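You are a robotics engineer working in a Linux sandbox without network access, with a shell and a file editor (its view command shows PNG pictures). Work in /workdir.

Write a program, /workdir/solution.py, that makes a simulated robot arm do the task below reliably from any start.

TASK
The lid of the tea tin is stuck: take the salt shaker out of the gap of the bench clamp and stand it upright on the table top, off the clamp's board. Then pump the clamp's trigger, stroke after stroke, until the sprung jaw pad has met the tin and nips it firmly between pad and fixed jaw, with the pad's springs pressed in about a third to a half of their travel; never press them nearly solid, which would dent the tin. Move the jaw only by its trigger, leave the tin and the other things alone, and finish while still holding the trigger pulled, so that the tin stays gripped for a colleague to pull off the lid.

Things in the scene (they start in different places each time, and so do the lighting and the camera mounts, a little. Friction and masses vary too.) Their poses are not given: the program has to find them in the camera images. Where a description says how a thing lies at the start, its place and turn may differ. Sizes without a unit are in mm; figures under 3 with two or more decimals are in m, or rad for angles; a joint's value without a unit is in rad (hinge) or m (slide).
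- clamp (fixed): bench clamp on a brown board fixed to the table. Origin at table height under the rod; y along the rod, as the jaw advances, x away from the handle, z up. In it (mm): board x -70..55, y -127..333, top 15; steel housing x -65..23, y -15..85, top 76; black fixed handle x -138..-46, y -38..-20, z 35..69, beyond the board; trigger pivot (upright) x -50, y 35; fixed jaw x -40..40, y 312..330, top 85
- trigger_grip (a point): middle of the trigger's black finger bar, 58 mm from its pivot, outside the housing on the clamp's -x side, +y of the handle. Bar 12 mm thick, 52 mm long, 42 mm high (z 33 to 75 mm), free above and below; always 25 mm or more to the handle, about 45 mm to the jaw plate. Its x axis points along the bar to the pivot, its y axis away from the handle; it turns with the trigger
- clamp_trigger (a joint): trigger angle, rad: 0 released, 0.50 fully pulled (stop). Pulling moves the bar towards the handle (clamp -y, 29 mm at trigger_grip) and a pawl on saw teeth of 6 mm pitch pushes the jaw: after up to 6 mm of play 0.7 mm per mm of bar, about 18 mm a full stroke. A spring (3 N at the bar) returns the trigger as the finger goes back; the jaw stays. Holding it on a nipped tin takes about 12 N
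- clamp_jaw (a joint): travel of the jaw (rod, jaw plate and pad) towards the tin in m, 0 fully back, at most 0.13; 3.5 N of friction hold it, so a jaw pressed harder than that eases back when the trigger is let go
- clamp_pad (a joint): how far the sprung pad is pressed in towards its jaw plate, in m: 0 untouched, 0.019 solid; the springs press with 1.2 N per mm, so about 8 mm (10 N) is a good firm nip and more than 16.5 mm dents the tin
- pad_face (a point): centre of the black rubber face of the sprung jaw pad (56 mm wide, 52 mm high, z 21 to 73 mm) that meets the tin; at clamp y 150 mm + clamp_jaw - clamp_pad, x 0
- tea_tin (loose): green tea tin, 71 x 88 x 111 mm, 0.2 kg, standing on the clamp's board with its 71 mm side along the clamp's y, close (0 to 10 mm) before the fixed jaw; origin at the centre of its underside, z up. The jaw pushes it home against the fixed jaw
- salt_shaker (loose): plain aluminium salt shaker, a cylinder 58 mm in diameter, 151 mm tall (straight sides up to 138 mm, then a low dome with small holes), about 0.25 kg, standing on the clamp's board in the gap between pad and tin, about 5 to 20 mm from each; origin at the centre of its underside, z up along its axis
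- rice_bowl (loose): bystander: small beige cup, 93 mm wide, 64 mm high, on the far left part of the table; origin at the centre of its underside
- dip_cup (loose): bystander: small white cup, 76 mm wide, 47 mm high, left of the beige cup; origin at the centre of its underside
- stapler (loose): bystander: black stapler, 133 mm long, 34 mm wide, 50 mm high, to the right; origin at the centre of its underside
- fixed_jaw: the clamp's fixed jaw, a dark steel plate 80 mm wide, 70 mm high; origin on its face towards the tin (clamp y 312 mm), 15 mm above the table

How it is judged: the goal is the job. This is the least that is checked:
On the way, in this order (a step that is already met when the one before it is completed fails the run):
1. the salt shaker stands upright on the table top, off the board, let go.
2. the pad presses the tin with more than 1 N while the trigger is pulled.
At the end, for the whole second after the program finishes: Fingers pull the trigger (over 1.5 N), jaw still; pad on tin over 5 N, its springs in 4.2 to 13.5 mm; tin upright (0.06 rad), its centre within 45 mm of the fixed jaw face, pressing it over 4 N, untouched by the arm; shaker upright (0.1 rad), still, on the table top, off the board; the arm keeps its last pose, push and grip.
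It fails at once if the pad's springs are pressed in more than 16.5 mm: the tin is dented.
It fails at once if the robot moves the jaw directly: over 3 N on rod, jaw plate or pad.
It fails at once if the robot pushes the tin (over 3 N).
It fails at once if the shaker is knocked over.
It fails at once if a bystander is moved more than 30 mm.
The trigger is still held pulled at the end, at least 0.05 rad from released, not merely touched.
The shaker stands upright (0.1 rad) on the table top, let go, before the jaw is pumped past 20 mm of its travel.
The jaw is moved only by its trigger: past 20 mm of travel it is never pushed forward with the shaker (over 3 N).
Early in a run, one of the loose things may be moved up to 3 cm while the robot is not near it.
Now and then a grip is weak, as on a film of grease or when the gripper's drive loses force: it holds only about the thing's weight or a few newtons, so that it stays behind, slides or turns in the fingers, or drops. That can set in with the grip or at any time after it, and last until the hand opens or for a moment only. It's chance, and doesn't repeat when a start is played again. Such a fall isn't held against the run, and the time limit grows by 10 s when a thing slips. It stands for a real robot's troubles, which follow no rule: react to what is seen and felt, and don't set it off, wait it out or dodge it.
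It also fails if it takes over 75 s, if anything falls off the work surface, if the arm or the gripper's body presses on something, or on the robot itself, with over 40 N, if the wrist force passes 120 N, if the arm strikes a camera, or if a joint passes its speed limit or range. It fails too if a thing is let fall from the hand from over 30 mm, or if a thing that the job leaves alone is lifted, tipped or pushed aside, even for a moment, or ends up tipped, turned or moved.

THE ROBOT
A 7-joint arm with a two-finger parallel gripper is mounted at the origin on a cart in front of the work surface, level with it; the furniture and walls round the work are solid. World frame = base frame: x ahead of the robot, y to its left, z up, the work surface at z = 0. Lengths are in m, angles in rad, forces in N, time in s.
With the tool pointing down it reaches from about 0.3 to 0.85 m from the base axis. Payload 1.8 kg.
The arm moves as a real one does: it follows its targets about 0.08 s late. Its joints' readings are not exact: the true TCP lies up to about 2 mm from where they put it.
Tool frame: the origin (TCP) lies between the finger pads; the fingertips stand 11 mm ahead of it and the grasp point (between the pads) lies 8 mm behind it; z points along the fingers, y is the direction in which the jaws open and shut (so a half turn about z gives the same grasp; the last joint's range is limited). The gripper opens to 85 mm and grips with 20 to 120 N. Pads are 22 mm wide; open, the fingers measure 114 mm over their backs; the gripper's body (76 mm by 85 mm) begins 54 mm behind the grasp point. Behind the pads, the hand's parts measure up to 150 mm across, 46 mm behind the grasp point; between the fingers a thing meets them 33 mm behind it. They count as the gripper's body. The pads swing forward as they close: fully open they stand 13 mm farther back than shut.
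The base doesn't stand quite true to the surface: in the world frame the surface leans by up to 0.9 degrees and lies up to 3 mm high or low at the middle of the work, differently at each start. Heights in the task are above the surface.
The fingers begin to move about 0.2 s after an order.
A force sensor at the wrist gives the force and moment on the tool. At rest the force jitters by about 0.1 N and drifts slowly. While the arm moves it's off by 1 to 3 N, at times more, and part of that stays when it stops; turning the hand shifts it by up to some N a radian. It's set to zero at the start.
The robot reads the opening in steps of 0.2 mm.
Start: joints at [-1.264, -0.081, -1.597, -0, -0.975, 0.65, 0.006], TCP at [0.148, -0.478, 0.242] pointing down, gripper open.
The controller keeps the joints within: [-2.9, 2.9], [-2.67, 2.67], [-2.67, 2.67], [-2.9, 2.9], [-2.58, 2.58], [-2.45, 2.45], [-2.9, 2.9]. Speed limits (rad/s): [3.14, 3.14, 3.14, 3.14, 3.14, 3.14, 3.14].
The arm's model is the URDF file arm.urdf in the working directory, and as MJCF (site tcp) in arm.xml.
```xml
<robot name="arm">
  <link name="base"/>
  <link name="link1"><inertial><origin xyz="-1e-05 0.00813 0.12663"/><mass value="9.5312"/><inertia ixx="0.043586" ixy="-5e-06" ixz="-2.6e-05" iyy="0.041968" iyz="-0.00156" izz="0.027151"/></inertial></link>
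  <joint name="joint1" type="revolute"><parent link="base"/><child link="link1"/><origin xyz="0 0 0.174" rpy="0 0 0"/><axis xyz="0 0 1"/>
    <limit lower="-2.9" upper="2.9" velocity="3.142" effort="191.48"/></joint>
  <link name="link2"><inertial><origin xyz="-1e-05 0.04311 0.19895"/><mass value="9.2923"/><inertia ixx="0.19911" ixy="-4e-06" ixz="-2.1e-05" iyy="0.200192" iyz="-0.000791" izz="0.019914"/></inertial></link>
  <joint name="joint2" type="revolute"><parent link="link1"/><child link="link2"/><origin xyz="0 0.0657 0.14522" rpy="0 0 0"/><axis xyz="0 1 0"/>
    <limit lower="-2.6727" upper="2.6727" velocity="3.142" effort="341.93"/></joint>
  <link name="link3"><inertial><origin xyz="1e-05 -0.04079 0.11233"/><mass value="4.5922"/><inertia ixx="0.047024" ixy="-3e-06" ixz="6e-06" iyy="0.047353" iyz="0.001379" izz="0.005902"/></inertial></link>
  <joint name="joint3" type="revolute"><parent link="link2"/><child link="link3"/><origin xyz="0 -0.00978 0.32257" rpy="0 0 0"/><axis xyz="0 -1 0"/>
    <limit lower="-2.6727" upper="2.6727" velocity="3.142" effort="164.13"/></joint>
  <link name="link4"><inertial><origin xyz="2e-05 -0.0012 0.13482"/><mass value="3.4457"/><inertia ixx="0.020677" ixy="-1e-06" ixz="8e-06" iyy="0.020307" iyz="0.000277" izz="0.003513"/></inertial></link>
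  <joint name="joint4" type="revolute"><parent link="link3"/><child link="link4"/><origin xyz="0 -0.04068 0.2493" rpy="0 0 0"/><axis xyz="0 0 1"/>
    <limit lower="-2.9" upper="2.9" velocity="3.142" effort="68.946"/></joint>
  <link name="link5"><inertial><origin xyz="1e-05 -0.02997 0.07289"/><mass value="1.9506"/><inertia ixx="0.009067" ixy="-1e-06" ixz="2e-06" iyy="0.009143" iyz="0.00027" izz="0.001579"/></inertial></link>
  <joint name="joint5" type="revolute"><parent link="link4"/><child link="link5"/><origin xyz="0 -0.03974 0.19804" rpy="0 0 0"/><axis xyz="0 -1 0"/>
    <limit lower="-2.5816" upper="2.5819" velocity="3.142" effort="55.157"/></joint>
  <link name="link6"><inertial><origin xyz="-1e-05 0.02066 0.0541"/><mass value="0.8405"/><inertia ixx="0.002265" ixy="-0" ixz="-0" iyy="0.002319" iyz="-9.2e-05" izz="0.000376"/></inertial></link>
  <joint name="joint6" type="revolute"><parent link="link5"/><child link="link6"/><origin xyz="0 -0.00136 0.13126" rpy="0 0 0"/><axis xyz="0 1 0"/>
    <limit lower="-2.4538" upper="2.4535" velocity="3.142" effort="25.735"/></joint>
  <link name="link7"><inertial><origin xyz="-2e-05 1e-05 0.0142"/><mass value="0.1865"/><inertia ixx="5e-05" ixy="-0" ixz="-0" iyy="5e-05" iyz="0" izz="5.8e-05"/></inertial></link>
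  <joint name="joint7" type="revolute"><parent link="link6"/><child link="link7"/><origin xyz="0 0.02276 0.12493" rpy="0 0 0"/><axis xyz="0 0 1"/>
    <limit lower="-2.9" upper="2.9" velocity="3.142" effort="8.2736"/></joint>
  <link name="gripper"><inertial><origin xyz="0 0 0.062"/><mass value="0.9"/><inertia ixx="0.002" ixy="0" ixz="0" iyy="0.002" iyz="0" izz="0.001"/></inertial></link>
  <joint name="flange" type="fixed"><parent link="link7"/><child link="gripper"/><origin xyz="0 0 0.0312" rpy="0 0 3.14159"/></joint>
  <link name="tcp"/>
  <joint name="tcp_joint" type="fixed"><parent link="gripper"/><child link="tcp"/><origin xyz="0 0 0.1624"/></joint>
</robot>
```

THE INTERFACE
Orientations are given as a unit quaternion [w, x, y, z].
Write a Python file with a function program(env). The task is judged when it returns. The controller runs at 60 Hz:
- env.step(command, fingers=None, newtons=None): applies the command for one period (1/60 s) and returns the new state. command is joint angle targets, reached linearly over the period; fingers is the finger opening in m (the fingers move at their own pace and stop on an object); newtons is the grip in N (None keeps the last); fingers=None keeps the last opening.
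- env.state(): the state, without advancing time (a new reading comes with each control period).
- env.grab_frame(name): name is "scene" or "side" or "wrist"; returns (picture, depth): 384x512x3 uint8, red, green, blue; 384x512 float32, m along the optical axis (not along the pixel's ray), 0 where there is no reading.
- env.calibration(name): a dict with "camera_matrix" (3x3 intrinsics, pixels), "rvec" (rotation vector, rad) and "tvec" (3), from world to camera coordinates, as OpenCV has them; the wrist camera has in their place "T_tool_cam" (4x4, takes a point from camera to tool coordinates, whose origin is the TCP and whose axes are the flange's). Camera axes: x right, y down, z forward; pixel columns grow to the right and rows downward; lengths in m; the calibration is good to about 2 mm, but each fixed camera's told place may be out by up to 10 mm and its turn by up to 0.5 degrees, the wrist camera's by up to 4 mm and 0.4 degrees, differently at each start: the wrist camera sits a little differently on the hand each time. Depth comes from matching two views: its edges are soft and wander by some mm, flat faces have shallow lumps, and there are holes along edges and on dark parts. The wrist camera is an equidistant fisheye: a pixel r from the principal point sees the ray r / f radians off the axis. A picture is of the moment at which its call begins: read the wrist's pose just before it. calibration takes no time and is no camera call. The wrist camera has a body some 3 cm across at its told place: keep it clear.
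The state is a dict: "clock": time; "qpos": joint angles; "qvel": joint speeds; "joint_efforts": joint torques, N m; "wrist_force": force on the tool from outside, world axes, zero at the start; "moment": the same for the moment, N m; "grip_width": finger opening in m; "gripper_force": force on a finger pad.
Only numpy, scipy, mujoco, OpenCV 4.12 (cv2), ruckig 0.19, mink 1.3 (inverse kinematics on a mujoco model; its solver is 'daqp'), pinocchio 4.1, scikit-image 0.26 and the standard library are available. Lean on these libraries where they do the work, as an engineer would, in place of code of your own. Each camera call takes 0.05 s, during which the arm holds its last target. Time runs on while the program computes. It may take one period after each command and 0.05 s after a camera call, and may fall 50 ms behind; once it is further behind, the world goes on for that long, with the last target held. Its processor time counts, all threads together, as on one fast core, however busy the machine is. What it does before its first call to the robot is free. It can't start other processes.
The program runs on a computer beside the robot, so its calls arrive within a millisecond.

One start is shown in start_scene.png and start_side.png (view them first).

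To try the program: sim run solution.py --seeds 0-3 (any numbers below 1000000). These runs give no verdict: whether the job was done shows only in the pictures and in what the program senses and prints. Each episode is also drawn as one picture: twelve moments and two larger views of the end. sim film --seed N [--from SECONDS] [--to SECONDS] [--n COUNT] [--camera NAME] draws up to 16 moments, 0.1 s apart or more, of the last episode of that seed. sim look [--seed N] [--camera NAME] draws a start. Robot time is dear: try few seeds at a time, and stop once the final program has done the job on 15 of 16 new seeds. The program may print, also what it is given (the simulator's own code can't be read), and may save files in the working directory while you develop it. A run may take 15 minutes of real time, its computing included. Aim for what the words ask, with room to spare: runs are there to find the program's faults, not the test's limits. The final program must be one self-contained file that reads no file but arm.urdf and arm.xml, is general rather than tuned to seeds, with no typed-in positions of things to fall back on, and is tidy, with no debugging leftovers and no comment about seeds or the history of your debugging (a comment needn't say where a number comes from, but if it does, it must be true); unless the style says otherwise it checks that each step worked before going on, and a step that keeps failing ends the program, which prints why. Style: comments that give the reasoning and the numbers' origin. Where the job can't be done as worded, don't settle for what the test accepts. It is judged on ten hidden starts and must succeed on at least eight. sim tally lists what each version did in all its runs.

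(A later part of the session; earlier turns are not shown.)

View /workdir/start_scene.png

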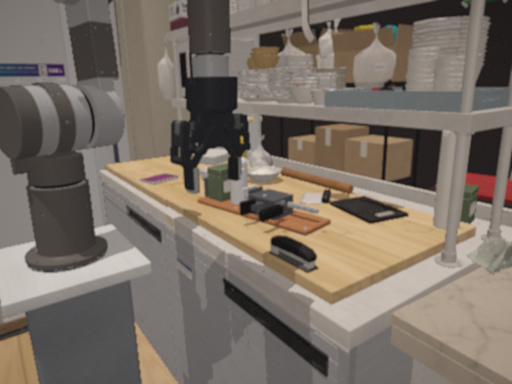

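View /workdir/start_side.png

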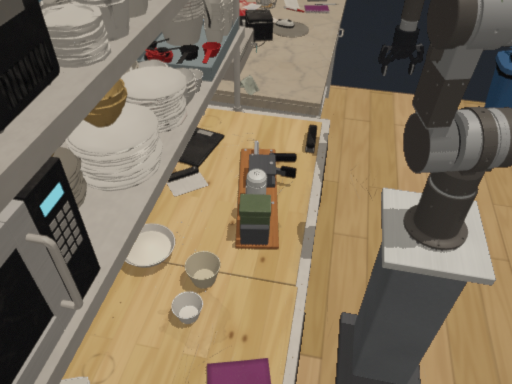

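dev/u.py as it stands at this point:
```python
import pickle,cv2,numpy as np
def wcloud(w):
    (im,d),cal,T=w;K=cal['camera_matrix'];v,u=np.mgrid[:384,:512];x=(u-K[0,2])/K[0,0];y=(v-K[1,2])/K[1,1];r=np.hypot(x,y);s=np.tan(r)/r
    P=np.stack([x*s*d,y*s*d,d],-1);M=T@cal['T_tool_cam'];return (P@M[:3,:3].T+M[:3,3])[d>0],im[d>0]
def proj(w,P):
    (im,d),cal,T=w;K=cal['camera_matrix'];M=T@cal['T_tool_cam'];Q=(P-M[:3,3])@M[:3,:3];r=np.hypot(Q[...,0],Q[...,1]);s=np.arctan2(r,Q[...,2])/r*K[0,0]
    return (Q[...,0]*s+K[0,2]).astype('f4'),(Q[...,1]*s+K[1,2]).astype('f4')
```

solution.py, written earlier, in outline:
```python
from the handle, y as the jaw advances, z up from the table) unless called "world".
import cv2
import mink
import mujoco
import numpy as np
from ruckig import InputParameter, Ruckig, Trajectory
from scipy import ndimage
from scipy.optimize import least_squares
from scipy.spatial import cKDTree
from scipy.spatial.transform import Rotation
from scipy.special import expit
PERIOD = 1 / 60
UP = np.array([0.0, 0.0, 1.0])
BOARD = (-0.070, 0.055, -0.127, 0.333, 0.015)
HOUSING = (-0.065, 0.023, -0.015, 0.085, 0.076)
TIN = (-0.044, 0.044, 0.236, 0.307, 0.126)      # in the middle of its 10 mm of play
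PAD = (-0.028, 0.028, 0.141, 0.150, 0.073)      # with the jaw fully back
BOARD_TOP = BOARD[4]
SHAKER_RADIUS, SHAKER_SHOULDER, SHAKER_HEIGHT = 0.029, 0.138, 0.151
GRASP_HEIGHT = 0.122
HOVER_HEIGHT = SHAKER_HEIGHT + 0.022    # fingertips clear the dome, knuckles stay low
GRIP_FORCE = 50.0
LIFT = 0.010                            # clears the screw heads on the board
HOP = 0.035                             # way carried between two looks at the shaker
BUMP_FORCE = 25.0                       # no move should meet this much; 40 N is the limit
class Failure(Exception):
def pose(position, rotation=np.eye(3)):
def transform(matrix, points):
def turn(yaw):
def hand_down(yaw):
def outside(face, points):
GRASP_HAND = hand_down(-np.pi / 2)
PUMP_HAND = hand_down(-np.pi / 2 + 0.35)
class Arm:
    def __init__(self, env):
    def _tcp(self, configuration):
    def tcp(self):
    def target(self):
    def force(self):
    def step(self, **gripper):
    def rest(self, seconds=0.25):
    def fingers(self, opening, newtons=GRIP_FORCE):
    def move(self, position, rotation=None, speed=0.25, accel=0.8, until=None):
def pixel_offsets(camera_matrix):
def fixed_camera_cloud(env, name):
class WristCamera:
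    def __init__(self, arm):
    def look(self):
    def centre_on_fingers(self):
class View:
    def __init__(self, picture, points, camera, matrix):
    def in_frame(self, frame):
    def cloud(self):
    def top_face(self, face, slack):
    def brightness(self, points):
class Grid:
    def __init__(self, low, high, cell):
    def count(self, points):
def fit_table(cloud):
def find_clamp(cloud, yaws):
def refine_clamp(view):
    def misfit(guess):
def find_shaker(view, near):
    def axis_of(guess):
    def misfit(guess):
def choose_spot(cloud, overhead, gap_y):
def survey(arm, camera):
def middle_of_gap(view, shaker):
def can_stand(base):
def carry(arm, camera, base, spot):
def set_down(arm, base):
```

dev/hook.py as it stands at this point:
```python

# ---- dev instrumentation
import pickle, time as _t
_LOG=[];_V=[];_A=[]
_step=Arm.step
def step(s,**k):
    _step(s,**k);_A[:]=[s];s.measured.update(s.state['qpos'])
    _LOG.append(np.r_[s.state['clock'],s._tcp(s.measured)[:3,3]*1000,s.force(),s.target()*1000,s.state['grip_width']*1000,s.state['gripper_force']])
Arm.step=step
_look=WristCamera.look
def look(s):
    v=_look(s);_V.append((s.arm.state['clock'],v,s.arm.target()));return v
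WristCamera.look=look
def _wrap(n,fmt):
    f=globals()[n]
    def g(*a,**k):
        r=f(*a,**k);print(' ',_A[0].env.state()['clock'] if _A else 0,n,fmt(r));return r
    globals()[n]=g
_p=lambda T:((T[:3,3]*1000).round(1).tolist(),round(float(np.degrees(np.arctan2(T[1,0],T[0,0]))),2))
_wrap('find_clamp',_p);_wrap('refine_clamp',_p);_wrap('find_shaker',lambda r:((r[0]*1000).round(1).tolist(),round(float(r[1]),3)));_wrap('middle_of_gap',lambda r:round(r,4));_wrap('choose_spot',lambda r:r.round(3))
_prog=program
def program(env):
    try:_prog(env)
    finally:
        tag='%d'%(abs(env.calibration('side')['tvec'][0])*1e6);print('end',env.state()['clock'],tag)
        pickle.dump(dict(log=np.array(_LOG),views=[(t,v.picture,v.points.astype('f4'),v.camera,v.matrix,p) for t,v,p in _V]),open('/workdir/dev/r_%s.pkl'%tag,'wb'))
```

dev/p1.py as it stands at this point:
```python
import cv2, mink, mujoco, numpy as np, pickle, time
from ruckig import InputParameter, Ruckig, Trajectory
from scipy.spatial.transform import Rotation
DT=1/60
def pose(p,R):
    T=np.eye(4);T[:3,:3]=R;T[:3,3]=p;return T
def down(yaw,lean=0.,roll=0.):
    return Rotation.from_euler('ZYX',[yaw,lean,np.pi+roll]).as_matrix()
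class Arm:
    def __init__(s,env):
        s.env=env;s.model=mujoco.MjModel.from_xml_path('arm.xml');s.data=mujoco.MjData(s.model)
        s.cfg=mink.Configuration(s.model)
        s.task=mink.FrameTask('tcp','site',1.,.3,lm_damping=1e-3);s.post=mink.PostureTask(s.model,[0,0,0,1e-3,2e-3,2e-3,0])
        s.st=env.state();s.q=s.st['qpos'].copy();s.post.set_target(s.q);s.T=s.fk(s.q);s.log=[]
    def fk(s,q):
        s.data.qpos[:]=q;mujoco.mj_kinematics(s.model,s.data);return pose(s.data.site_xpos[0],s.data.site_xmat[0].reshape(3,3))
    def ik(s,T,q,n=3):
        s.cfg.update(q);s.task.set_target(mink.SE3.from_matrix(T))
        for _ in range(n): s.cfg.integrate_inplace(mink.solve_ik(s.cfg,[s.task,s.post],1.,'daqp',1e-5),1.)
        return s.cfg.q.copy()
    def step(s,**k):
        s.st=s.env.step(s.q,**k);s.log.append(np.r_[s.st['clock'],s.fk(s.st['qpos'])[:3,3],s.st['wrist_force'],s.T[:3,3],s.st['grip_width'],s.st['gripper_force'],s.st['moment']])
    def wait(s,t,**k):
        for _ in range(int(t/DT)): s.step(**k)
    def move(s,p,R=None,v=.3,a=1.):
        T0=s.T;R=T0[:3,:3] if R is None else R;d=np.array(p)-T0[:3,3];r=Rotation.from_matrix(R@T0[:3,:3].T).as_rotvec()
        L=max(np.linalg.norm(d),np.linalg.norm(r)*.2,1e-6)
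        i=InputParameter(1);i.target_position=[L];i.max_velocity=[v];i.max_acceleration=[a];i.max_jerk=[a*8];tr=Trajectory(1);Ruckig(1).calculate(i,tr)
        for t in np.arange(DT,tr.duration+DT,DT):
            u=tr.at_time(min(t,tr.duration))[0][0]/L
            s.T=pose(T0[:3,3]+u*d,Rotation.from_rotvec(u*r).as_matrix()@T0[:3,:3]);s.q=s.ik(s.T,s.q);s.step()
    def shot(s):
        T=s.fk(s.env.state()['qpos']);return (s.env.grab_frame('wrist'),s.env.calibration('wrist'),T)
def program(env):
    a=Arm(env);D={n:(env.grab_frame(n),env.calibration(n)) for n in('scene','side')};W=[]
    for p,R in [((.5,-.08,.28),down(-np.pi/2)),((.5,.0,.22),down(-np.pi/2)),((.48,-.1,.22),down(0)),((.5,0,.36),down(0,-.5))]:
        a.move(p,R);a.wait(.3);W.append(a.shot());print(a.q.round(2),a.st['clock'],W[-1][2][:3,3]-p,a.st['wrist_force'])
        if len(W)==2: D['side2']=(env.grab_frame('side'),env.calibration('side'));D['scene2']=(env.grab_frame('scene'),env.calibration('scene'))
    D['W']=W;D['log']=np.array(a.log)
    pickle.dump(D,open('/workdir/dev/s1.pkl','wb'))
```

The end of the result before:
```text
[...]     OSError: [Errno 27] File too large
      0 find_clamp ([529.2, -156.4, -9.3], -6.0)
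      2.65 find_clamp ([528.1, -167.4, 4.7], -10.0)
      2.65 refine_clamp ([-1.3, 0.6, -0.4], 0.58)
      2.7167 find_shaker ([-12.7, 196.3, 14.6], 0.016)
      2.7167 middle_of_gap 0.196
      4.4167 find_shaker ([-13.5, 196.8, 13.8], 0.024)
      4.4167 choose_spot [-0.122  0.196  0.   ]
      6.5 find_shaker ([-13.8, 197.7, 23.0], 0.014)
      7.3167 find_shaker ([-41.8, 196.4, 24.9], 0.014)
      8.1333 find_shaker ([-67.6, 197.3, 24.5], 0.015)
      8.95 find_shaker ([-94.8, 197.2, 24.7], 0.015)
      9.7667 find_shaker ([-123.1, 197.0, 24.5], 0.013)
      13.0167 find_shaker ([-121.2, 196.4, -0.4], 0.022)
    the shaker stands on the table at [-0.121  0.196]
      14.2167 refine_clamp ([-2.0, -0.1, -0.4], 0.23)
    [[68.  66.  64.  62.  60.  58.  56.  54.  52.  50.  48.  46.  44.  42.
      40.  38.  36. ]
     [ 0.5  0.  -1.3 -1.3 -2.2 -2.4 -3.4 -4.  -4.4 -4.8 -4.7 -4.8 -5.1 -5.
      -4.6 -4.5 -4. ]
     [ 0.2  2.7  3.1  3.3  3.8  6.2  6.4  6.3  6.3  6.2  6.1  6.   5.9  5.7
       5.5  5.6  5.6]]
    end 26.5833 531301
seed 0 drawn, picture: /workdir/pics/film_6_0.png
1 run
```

```bash
cd /workdir; rm dev/r_*; python - <<'E'
s=open('dev/hook.py').read()
s=s.replace("(t,v.picture,v.points.astype('f4'),v.camera,v.matrix,p)","(t,cv2.imencode('.jpg',v.picture,[1,97])[1],cv2.imencode('.png',np.nan_to_num(np.clip((v.points-v.camera[:3,3])@v.camera[:3,2],0,.7)*5000).round().astype('u2'))[1],v.camera,v.matrix,p)")
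open('dev/hook.py','w').write(s)
E
cat > dev/ld.py <<'E'
import sys,pickle;sys.path.insert(0,'/workdir');sys.dont_write_bytecode=True
from solution import *
np.set_printoptions(precision=1,suppress=True,linewidth=200)
def load(tag):
    D=pickle.load(open('/workdir/dev/r_%s.pkl'%tag,'rb'));V=[]
    for t,im,d,cam,K,p in D['views']:
        o=pixel_offsets(K);a=np.linalg.norm(o,axis=2,keepdims=True);r=np.dstack([o*np.tan(a)/a,np.ones_like(a)])
        d=cv2.imdecode(d,-1)/5000.;d[d==0]=np.nan
        v=View(cv2.imdecode(im,1),transform(cam,r*d[...,None]),cam,K);v.t=t;v.p=p;V.append(v)
    return D['log'],V
E
cat > dev/exp.py <<'E'
def hook(a):
    ph=.25-a
    return np.array([-.05-.060*np.cos(ph)+.006*np.sin(ph)+.003,.035+.060*np.sin(ph)+.006*np.cos(ph)+.0125,.062])
def program(env):
    np.set_printoptions(precision=2,suppress=True,linewidth=200)
    arm=Arm(env);camera=WristCamera(arm);camera.centre_on_fingers()
    ov,oh=survey(arm,camera);clear_shaker(arm,camera,ov,oh)
    arm.move([*hook(-.2)[:2],.175],PUMP_HAND);arm.rest()
    arm.frame=arm.frame@refine_clamp(camera.look())
    arm.fingers(0.,100)
    arm.move(hook(-.2),speed=.15)
    yl=.5
    for k in range(7):
        z=arm.rest();camera.look();out=[]
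        for y in (np.r_[-.03:.44:.06,.47:.6:.01] if k in(0,) else np.r_[np.arange(.04,yl-.01,.06 if k>=4 else .18),yl]):
            arm.move(hook(y),speed=.04);f=arm.rest()-z;camera.look();out.append((y,f[0],f[1]))
            if k==0 and f[1]>9: yl=y-.015;break
            if k>0 and f[1]>12.5:break
        print(np.array(out).T.round(2))
        if k>0 and f[1]>12.5:break
        arm.move(hook(.25),speed=.08);arm.move(hook(-.08),speed=.08)
E
cat solution.py dev/exp.py dev/hook.py > dev/t.py; sim run dev/t.py --seeds 1
```

```text
seed 1: ran (59.21 s, 0.59 s of it while the program computed)
  peaks (forces smoothed over 0.04 s; joint_speed as a share of its limit): {'wrist_N': 16.49, 'joint_speed': 0.31}
  printed:
      0 find_clamp ([544.7, -198.4, 0.2], 6.0)
      2.5083 find_clamp ([548.3, -192.0, 0.5], 8.0)
      2.5083 refine_clamp ([-1.6, -0.9, -0.0], -2.3)
      2.5583 find_shaker ([-13.4, 190.7, 15.0], 0.022)
      2.5583 middle_of_gap 0.1931
      4.2917 find_shaker ([-12.5, 190.0, 15.1], 0.016)
      4.2917 choose_spot [0.11 0.19 0.  ]
      6.3917 find_shaker ([-12.9, 191.8, 24.4], 0.012)
      7.225 find_shaker ([17.4, 193.0, 25.1], 0.013)
      8.0583 find_shaker ([47.4, 193.1, 24.8], 0.018)
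      8.8917 find_shaker ([77.5, 193.0, 25.0], 0.016)
      9.725 find_shaker ([107.4, 193.0, 25.1], 0.013)
      12.8917 find_shaker ([108.1, 193.2, -0.2], 0.014)
    the shaker stands on the table at [0.11 0.19]
      14.575 refine_clamp ([-1.1, -0.3, 0.1], 0.3)
    [[-0.03  0.03  0.09  0.15  0.21  0.27  0.33  0.39  0.47  0.48  0.49  0.5   0.51  0.52  0.53  0.54  0.55  0.56  0.57  0.58  0.59]
     [ 0.48  1.42  2.67  2.99  2.58  2.28  1.85  1.75  1.12  1.09  1.07  1.28  1.35  1.17  1.18  1.09  0.96  0.99  0.87  1.2   1.32]
     [-0.23  1.95  3.27  4.21  4.55  4.97  4.88  5.35  5.59  5.54  5.55  5.59  5.43  5.62  5.63  5.55  5.67  5.57  5.77  6.98  8.61]]
    [[ 0.04  0.22  0.4   0.5 ]
     [ 0.92  1.42  0.35 -0.36]
     [ 2.38  5.1   5.6   5.53]]
    [[ 0.04  0.22  0.4   0.5 ]
     [ 1.19  1.5   0.34 -0.54]
     [ 2.54  4.9   5.35  5.59]]
    [[0.04 0.22 0.4  0.5 ]
     [1.47 3.01 1.75 0.78]
     [3.51 5.08 5.74 6.06]]
    [[ 0.04  0.1   0.16  0.22  0.28  0.34  0.4   0.46  0.5 ]
     [ 1.16  1.98  0.89  0.82  0.8   0.52  0.33 -0.18 -0.54]
     [ 2.41  1.97  2.55  4.86  5.24  5.19  5.27  5.45  5.5 ]]
    [[0.04 0.1  0.16 0.22 0.28 0.34 0.4  0.46 0.5 ]
     [1.17 2.75 1.95 1.63 1.15 0.94 0.6  0.34 0.21]
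     [2.93 4.03 4.84 5.17 5.35 5.53 5.76 7.25 8.42]]
    [[ 0.04  0.1   0.16  0.22  0.28  0.34  0.4 ]
     [ 0.94  2.63  3.84  3.75  3.66  3.71  3.26]
     [ 2.22  4.55  6.5   8.37 10.06 11.65 13.29]]
    end 57.4417 527894
seed 1 drawn, picture: /workdir/pics/film_7_1.png
1 run
```

```bash
cd /workdir; python - <<'E'
import sys;sys.path.insert(0,'dev')
from ld import *
L,V=load('527894');print(len(V))
idx=[10,14,19,31,32,57,66,67,len(V)-1]
cv2.imwrite('dev/a.png',np.vstack([np.hstack([V[i].picture[...,::-1] for i in idx[j:j+3]]) for j in (0,3,6)]))
print(L[(L[:,0]>5)&(L[:,0]<12.6)][::5])
E
```

View /workdir/dev/a.png

View /workdir/pics/film_7_1.png

```text
75
[[  5.  -12.7 190.4 ... 142.   85.5   0. ]
 [  5.1 -13.1 190.5 ... 137.7  85.5   0. ]
 [  5.2 -13.9 190.6 ... 137.1  85.5   0. ]
 ...
 [ 12.4 109.1 193.2 ... 168.4  85.1   0. ]
 [ 12.5 110.1 193.  ... 172.4  85.1   0. ]
 [ 12.6 109.2 193.1 ... 173.   85.1   0. ]]
```

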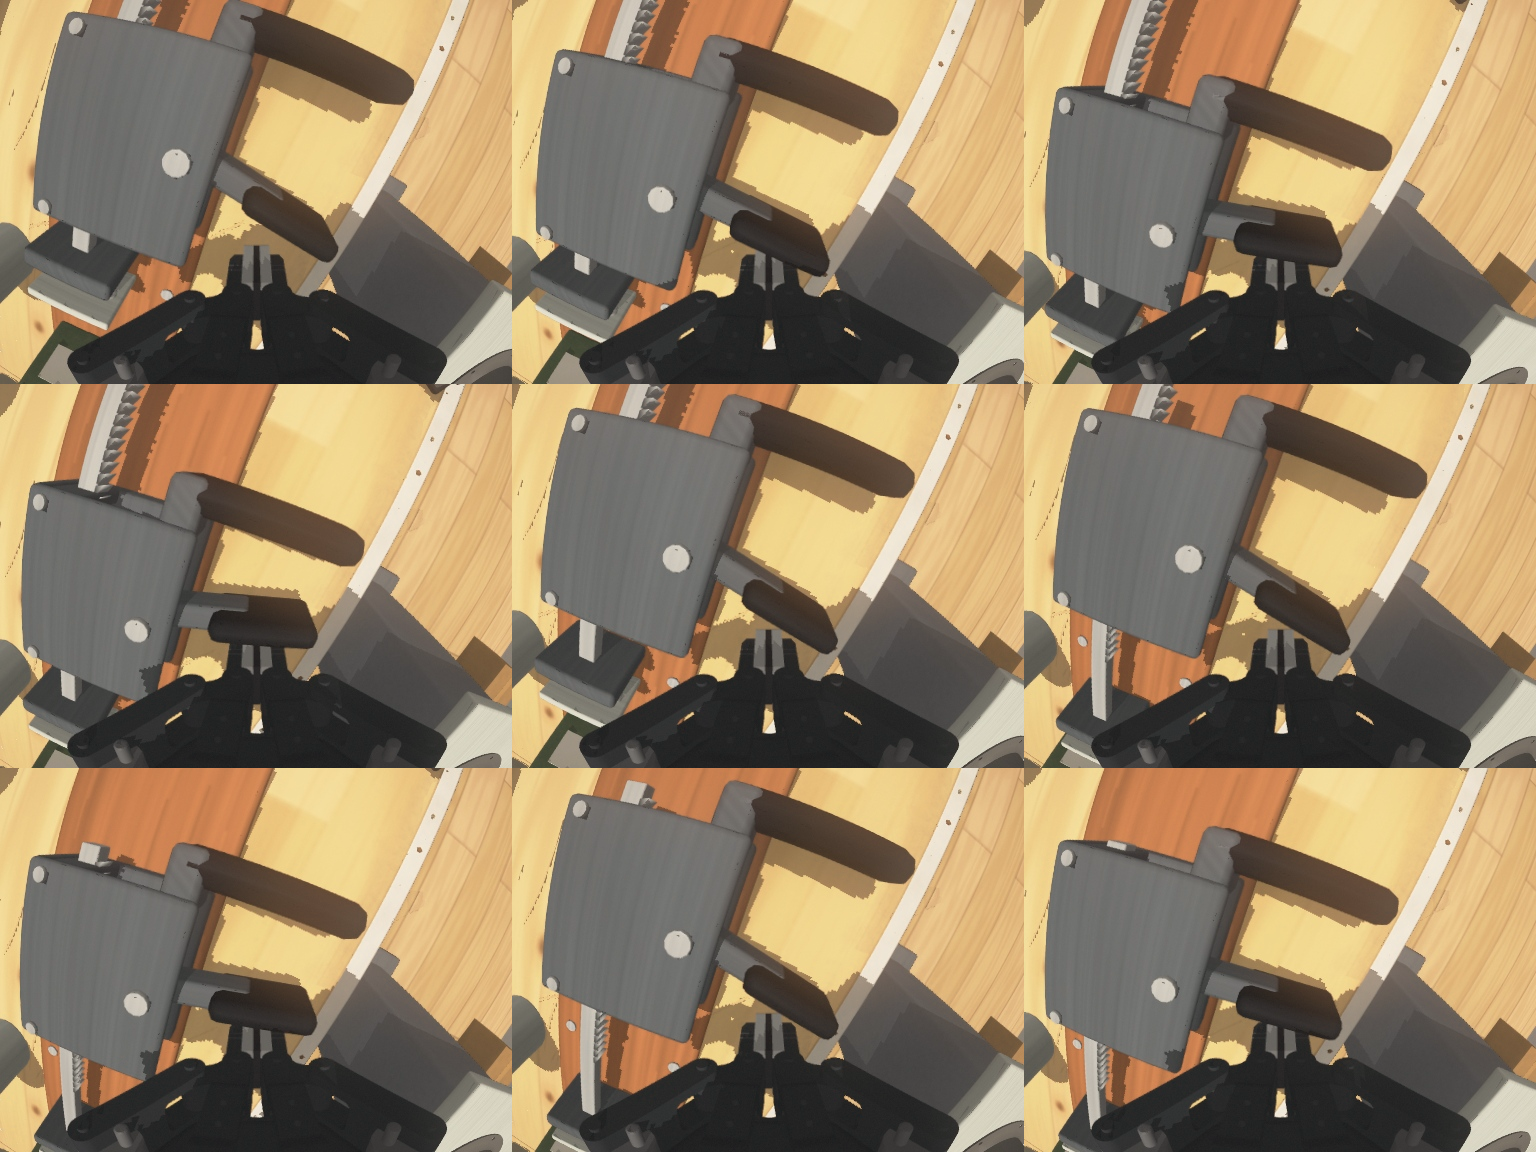

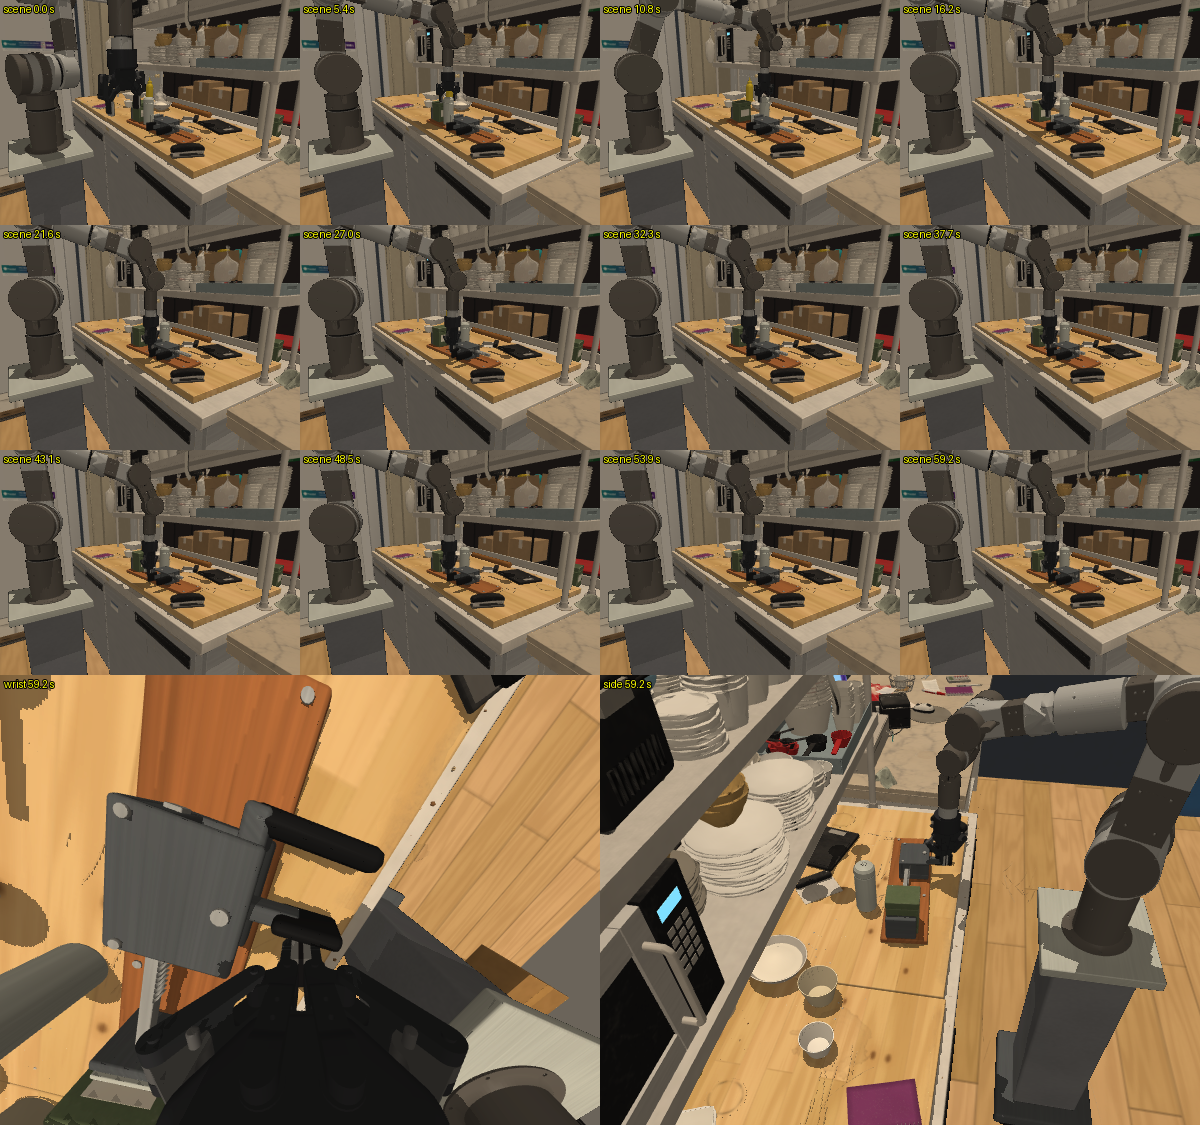

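```bash
cd /workdir; python - <<'E'
import sys;sys.path.insert(0,'dev')
from ld import *
np.set_printoptions(threshold=100000)
L,V=load('527894')
print(L[(L[:,0]>5.3)&(L[:,0]<6.6)][::5]);print(L[(L[:,0]>10.4)&(L[:,0]<12.2)][::4])
def strip(v,z,y0=-.06,y1=0.0):
    Y,X=np.mgrid[y0:y1:.0002,-.02:.02:.0002];return v.brightness(np.dstack([X,Y,0*X+z]))
def edge(v,z,x0,x1,y0,y1):
    Y,X=np.mgrid[y0:y1:.0002,x0:x1:.0005];c=v.brightness(np.dstack([X,Y,0*X+z])).mean(1);g=c[:,2]/(c[:,0]+1);i=np.argmax(g>.68);return Y[i,0]*1000
out=[]
for i in list(range(31,32))+list(range(46,75)):
    v=V[i];T=refine_clamp(v);w=v.in_frame(T)
    f=L[np.searchsorted(L[:,0],v.t)-3]
    print(i,v.p*1000,T[:3,3]*1000,'tail %.1f %.1f house %.1f %.1f'%(edge(v,.056,0,.004,-.06,0),edge(w,.056,0,.004,-.06,0),edge(v,.076,-.04,-.03,-.03,0),edge(w,.076,-.04,-.03,-.03,0)),f[4:7])
    if i>=57: out.append(strip(w,.056))
cv2.imwrite('dev/a.png',np.vstack([np.hstack(out[:9]),np.hstack(out[9:])])[...,::-1])
# rod length from the earlier overhead view
import u
D=pickle.load(open('dev/s1.pkl','rb'));(im,d),cal,T=D['W'][2];K=cal['camera_matrix'];cam=T@cal['T_tool_cam']
o=pixel_offsets(K);a=np.linalg.norm(o,axis=2,keepdims=True);r=np.dstack([o*np.tan(a)/a,np.ones_like(a)]);d=np.where(d>0,d,np.nan)
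v=View(im,transform(cam,r*d[...,None]),cam,K);C=find_clamp(v.cloud(),np.radians(np.arange(-10,20,2)));C=C@refine_clamp(v.in_frame(C));w=v.in_frame(C)
print('tail',edge(w,.056,0,.004,-.14,0),'house',edge(w,.076,-.04,-.03,-.03,0))
Y,X=np.mgrid[.105:.156:.001,.021:.026:.0005];print(np.c_[Y[:,0]*1000,w.brightness(np.dstack([X,Y,0*X+.073])).mean(1)].T)
E
```

View /workdir/dev/a.png

```text
[[  5.3 -12.1 190.3 137.1   0.1   0.    0.5 -12.5 190.  137.1  85.5   0. ]
 [  5.4 -12.9 190.5 136.3  -0.7   0.1  -0.5 -12.5 190.  137.1  85.5   0. ]
 [  5.5 -12.2 190.4 137.   -0.1  -0.1   0.3 -12.5 190.  137.1  75.4   0. ]
 [  5.6 -12.7 190.4 136.5   0.1  -0.1  -0.1 -12.5 190.  137.1  64.    0. ]
 [  5.6 -11.7 190.1 137.7   0.2  -0.2  -0.8 -12.5 190.  137.1  56.   56.3]
 [  5.7 -11.5 190.  137.1   0.6  -0.2  -1.6 -12.5 190.  137.1  56.   56.3]
 [  5.8 -12.  189.8 136.9  -0.2  -0.3   1.7 -12.5 190.1 137.3  56.   56.8]
 [  5.9 -12.  189.9 136.9  -0.2  -0.2   1.8 -12.5 190.7 139.2  56.   56.9]
 [  6.  -12.  189.9 136.9   0.1  -0.1   1.1 -12.5 191.8 142.8  56.   56.7]
 [  6.1 -14.4 190.2 137.6  -0.2  -0.4  -3.1 -12.5 192.8 146.   56.   56.3]
 [  6.1 -15.1 190.8 141.7  -0.8   0.4  -2.4 -12.5 193.1 147.1  56.   56.3]
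 [  6.2 -12.1 191.2 145.6   0.4   0.4  -1.7 -12.5 193.1 147.1  56.   56.3]
 [  6.3 -12.3 191.7 146.2  -0.   -0.1  -2.5 -12.5 193.1 147.1  56.   56.3]
 [  6.4 -13.2 192.4 146.   -0.1   0.   -2.7 -12.4 193.1 147.1  56.   56.3]
 [  6.5 -12.8 192.8 146.5  -0.3  -0.2  -2.9 -10.9 193.1 147.1  56.   56.3]]
[[ 10.4 107.1 193.4 125.   -0.1  -0.1  -2.2 107.5 193.1 125.   56.   56.3]
 [ 10.5 107.8 193.4 125.1   0.4  -0.1  -2.2 107.5 193.1 125.   56.   56.3]
 [ 10.5 107.1 193.4 124.4  -0.7  -0.1  -3.  107.5 193.1 125.   56.   56.3]
 [ 10.6 107.5 193.4 124.7   0.2   0.   -2.7 107.5 193.1 124.8  56.   56.3]
 [ 10.7 107.7 193.4 125.1  -0.1  -0.1  -2.2 107.5 193.1 124.4  56.   56.3]
 [ 10.7 107.4 193.4 124.6  -0.1   0.   -2.6 107.5 193.1 124.   56.   56.3]
 [ 10.8 107.4 193.4 124.4  -0.5   0.   -2.6 107.5 193.1 123.6  56.   56.3]
 [ 10.9 108.  193.4 124.3   0.    0.   -2.4 107.5 193.1 123.2  56.   56.3]
 [ 10.9 107.9 193.4 124.    0.    0.1  -2.2 107.5 193.1 122.8  56.   56.3]
 [ 11.  107.7 193.4 123.6  -0.3  -0.1  -2.5 107.5 193.1 122.4  56.   56.3]
 [ 11.1 107.8 193.4 123.   -0.1  -0.   -2.2 107.5 193.1 122.   56.   56.3]
 [ 11.1 107.6 193.4 122.3   0.    0.   -2.7 107.5 193.1 121.6  56.   56.3]
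 [ 11.2 107.5 193.4 121.7  -0.2  -0.1  -2.3 107.5 193.1 121.2  56.   56.3]
 [ 11.3 107.7 193.4 121.7  -0.3   0.1  -0.6 107.5 193.1 121.2  56.   56.5]
 [ 11.3 107.7 193.4 121.7  -0.4  -0.   -0.5 107.5 193.1 121.6  56.   56.6]
 [ 11.4 107.7 193.4 121.7  -0.2  -0.1  -0.5 107.5 193.1 121.6  56.   56.6]
 [ 11.5 107.7 193.4 121.7  -0.4  -0.1  -0.4 107.5 193.1 121.6  56.   56.6]
 [ 11.5 107.7 193.4 121.7  -0.4   0.   -0.3 107.5 193.1 121.6  56.   56.6]
 [ 11.6 107.8 193.4 121.6  -0.2  -0.1  -0.1 107.5 193.1 121.6  59.6   0. ]
 [ 11.7 107.9 193.3 121.8  -0.2  -0.3  -0.  107.5 193.1 121.6  69.    0. ]
 [ 11.7 108.1 193.3 121.9   0.2  -0.2   0.2 107.5 193.1 121.6  78.    0. ]
 [ 11.8 107.8 193.4 121.7  -0.4  -0.1  -0.2 107.5 193.1 121.6  84.6   0. ]
 [ 11.9 107.9 193.3 121.8  -0.3  -0.2   0.  107.5 193.1 121.6  85.1   0. ]
 [ 11.9 108.  193.4 121.9  -0.1  -0.2   0.1 107.5 193.1 121.6  85.1   0. ]
 [ 12.  107.8 193.3 121.7  -0.1  -0.4  -0.  107.5 193.1 121.9  85.1   0. ]
 [ 12.1 107.9 193.3 121.8  -0.1  -0.1  -0.3 107.5 193.1 124.1  85.1   0. ]
 [ 12.1 108.  193.4 121.9  -0.2  -0.1  -0.  107.5 193.1 129.7  85.1   0. ]]
31 [-105.6   33.1   62. ] [-0.1 -0.3  0.1] tail -60.0 -60.0 house -23.4 -23.0 [1.4 9.2 6.4]
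46 [-106.6   38.5   62. ] [-0.1 -0.1  0. ] tail -52.8 -52.6 house -21.8 -21.6 [1.1 6.  4.9]
47 [-101.8   72.6   62. ] [0.7 0.6 0.1] tail -33.4 -33.8 house -13.8 -14.2 [ 0.4 -0.   0.2]
48 [-104.4   65.9   62. ] [0.6 0.5 0.1] tail -39.0 -39.2 house -14.0 -14.2 [1.4 2.5 0.1]
49 [-105.4   62.4   62. ] [0.4 0.5 0.1] tail -43.0 -43.4 house -14.4 -14.6 [2.4 2.3 1.3]
50 [-106.2   58.9   62. ] [0.2 0.2 0.1] tail -45.8 -45.8 house -15.4 -15.6 [1.1 2.7 0.2]
51 [-106.8   55.3   62. ] [0.2 0.2 0.1] tail -48.6 -48.8 house -16.4 -16.6 [ 1.1  4.9 -2.5]
52 [-107.2   51.7   62. ] [0.1 0.1 0.1] tail -49.0 -49.0 house -17.6 -17.6 [ 1.1  5.3 -3.1]
53 [-107.3   48.1   62. ] [ 0.  -0.   0.1] tail -46.6 -46.6 house -18.8 -18.6 [ 0.7  5.5 -2.8]
54 [-107.2   44.5   62. ] [0.  0.1 0.1] tail -44.2 -44.4 house -20.0 -19.8 [ 0.6  5.3 -2.7]
55 [-106.9   40.9   62. ] [ 0.  -0.   0.1] tail -42.0 -42.0 house -21.2 -21.0 [-0.   5.6 -1.9]
56 [-106.6   38.5   62. ] [ 0.  -0.1  0. ] tail -40.4 -40.4 house -22.0 -21.6 [-0.1  5.7 -1.8]
57 [-101.8   72.6   62. ] [0.7 0.6 0.1] tail -33.6 -34.0 house -13.8 -14.2 [0.3 0.3 0.3]
58 [-104.4   65.9   62. ] [0.5 0.5 0.1] tail -38.6 -39.0 house -14.0 -14.2 [1.4 3.  0.2]
59 [-105.4   62.4   62. ] [0.5 0.5 0.1] tail -38.2 -38.8 house -14.2 -14.4 [ 3.1  4.1 -0.1]
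60 [-106.2   58.9   62. ] [0.3 0.2 0.1] tail -36.0 -36.2 house -15.2 -15.4 [2.4 5.  2.1]
61 [-106.8   55.3   62. ] [0.2 0.4 0.1] tail -33.8 -34.2 house -16.4 -16.6 [1.9 5.3 2.6]
62 [-107.2   51.7   62. ] [0.1 0.2 0.1] tail -31.4 -31.8 house -17.6 -17.6 [1.6 5.6 3.3]
63 [-107.3   48.1   62. ] [0. 0. 0.] tail -29.2 -29.2 house -18.6 -18.6 [1.3 5.7 3.6]
64 [-107.2   44.5   62. ] [-0.   0.2  0.1] tail -27.0 -27.2 house -19.8 -19.8 [0.9 5.9 4.1]
65 [-106.9   40.9   62. ] [-0.  -0.   0.1] tail -25.2 -25.2 house -20.8 -20.6 [0.7 7.5 4.9]
66 [-106.6   38.5   62. ] [-0.1 -0.   0.1] tail -24.2 -24.2 house -21.6 -21.4 [0.6 8.5 5.4]
67 [-101.8   72.6   62. ] [0.7 0.6 0.1] tail -26.6 -27.2 house -13.8 -14.0 [0.  0.2 0.6]
68 [-104.4   65.9   62. ] [0.5 0.5 0. ] tail -26.6 -27.2 house -14.0 -14.2 [1.2 2.1 0.3]
69 [-105.4   62.4   62. ] [0.5 0.6 0. ] tail -26.2 -27.0 house -14.2 -14.6 [2.8 4.7 1.9]
70 [-106.2   58.9   62. ] [0.4 0.3 0.1] tail -24.6 -24.8 house -15.0 -15.2 [4.  6.7 5.9]
71 [-106.8   55.3   62. ] [0.3 0.3 0.1] tail -22.6 -23.0 house -16.0 -16.2 [3.9 8.5 6.8]
72 [-107.2   51.7   62. ] [0.2 0.3 0. ] tail -20.8 -21.2 house -17.0 -17.2 [ 3.9 10.1  7.9]
73 [-107.3   48.1   62. ] [0.1 0.1 0. ] tail -19.2 -19.4 house -18.0 -18.0 [ 4.  11.6  8.6]
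74 [-107.2   44.5   62. ] [0.1 0.  0.1] tail -17.6 -17.6 house -19.0 -18.8 [ 3.6 13.3  9.7]
tail -118.00000000000001 house -14.799999999999999
[[105.  106.  107.  108.  109.  110.  111.  112.  113.  114.  115.  116.  117.  118.  119.  120.  121.  122.  123.  124.  125.  126.  127.  128.  129.  130.  131.  132.  133.  134.  135.  136.
  137.  138.  139.  140.  141.  142.  143.  144.  145.  146.  147.  148.  149.  150.  151.  152.  153.  154.  155. ]
 [156.  156.  151.3  94.9  71.5  71.2  76.8  90.7  95.1  98.5  98.4  97.4  96.7  95.7  95.2  93.3  88.4  83.2  94.9 115.  115.6 132.4 149.4 140.7 115.7 131.8 149.3 129.5 109.4 134.2 135.5 103.7
  104.8 137.2 134.5 105.5 101.3 102.2 136.8 178.2 191.  188.4 183.9 161.1  93.7  87.6 144.2 157.2 157.5 157.  156.7]
 [101.8 101.8  99.1  71.7  60.5  60.2  67.6  84.   88.5  92.3  92.1  91.3  90.7  89.4  88.8  86.9  81.6  75.3  83.5  92.   95.6 121.3 134.4 110.4  96.1 120.5 129.9 104.3  96.  124.1 126.8  96.1
   97.7 130.1 127.5  98.3  94.2  95.1 130.7 172.6 185.1 182.7 178.1 154.4  84.3  65.7  94.7 101.5 101.9 101.5 101.2]
 [ 65.4  65.6  64.5  56.2  52.9  52.3  60.4  77.8  82.7  86.5  86.5  85.6  84.9  83.8  83.3  81.3  75.7  68.3  74.5  76.   80.5 109.8 120.2  89.   81.2 108.9 113.1  85.9  84.7 113.2 116.4  87.2
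   88.8 120.1 117.4  88.7  84.4  85.1 117.6 155.6 167.3 165.2 160.7 139.3  73.9  49.9  62.4  65.3  65.8  65.3  65.2]]
[ WARN:0@2.603] global loadsave.cpp:1063 imwrite_ Unsupported depth image for selected encoder is fallbacked to CV_8U.
```

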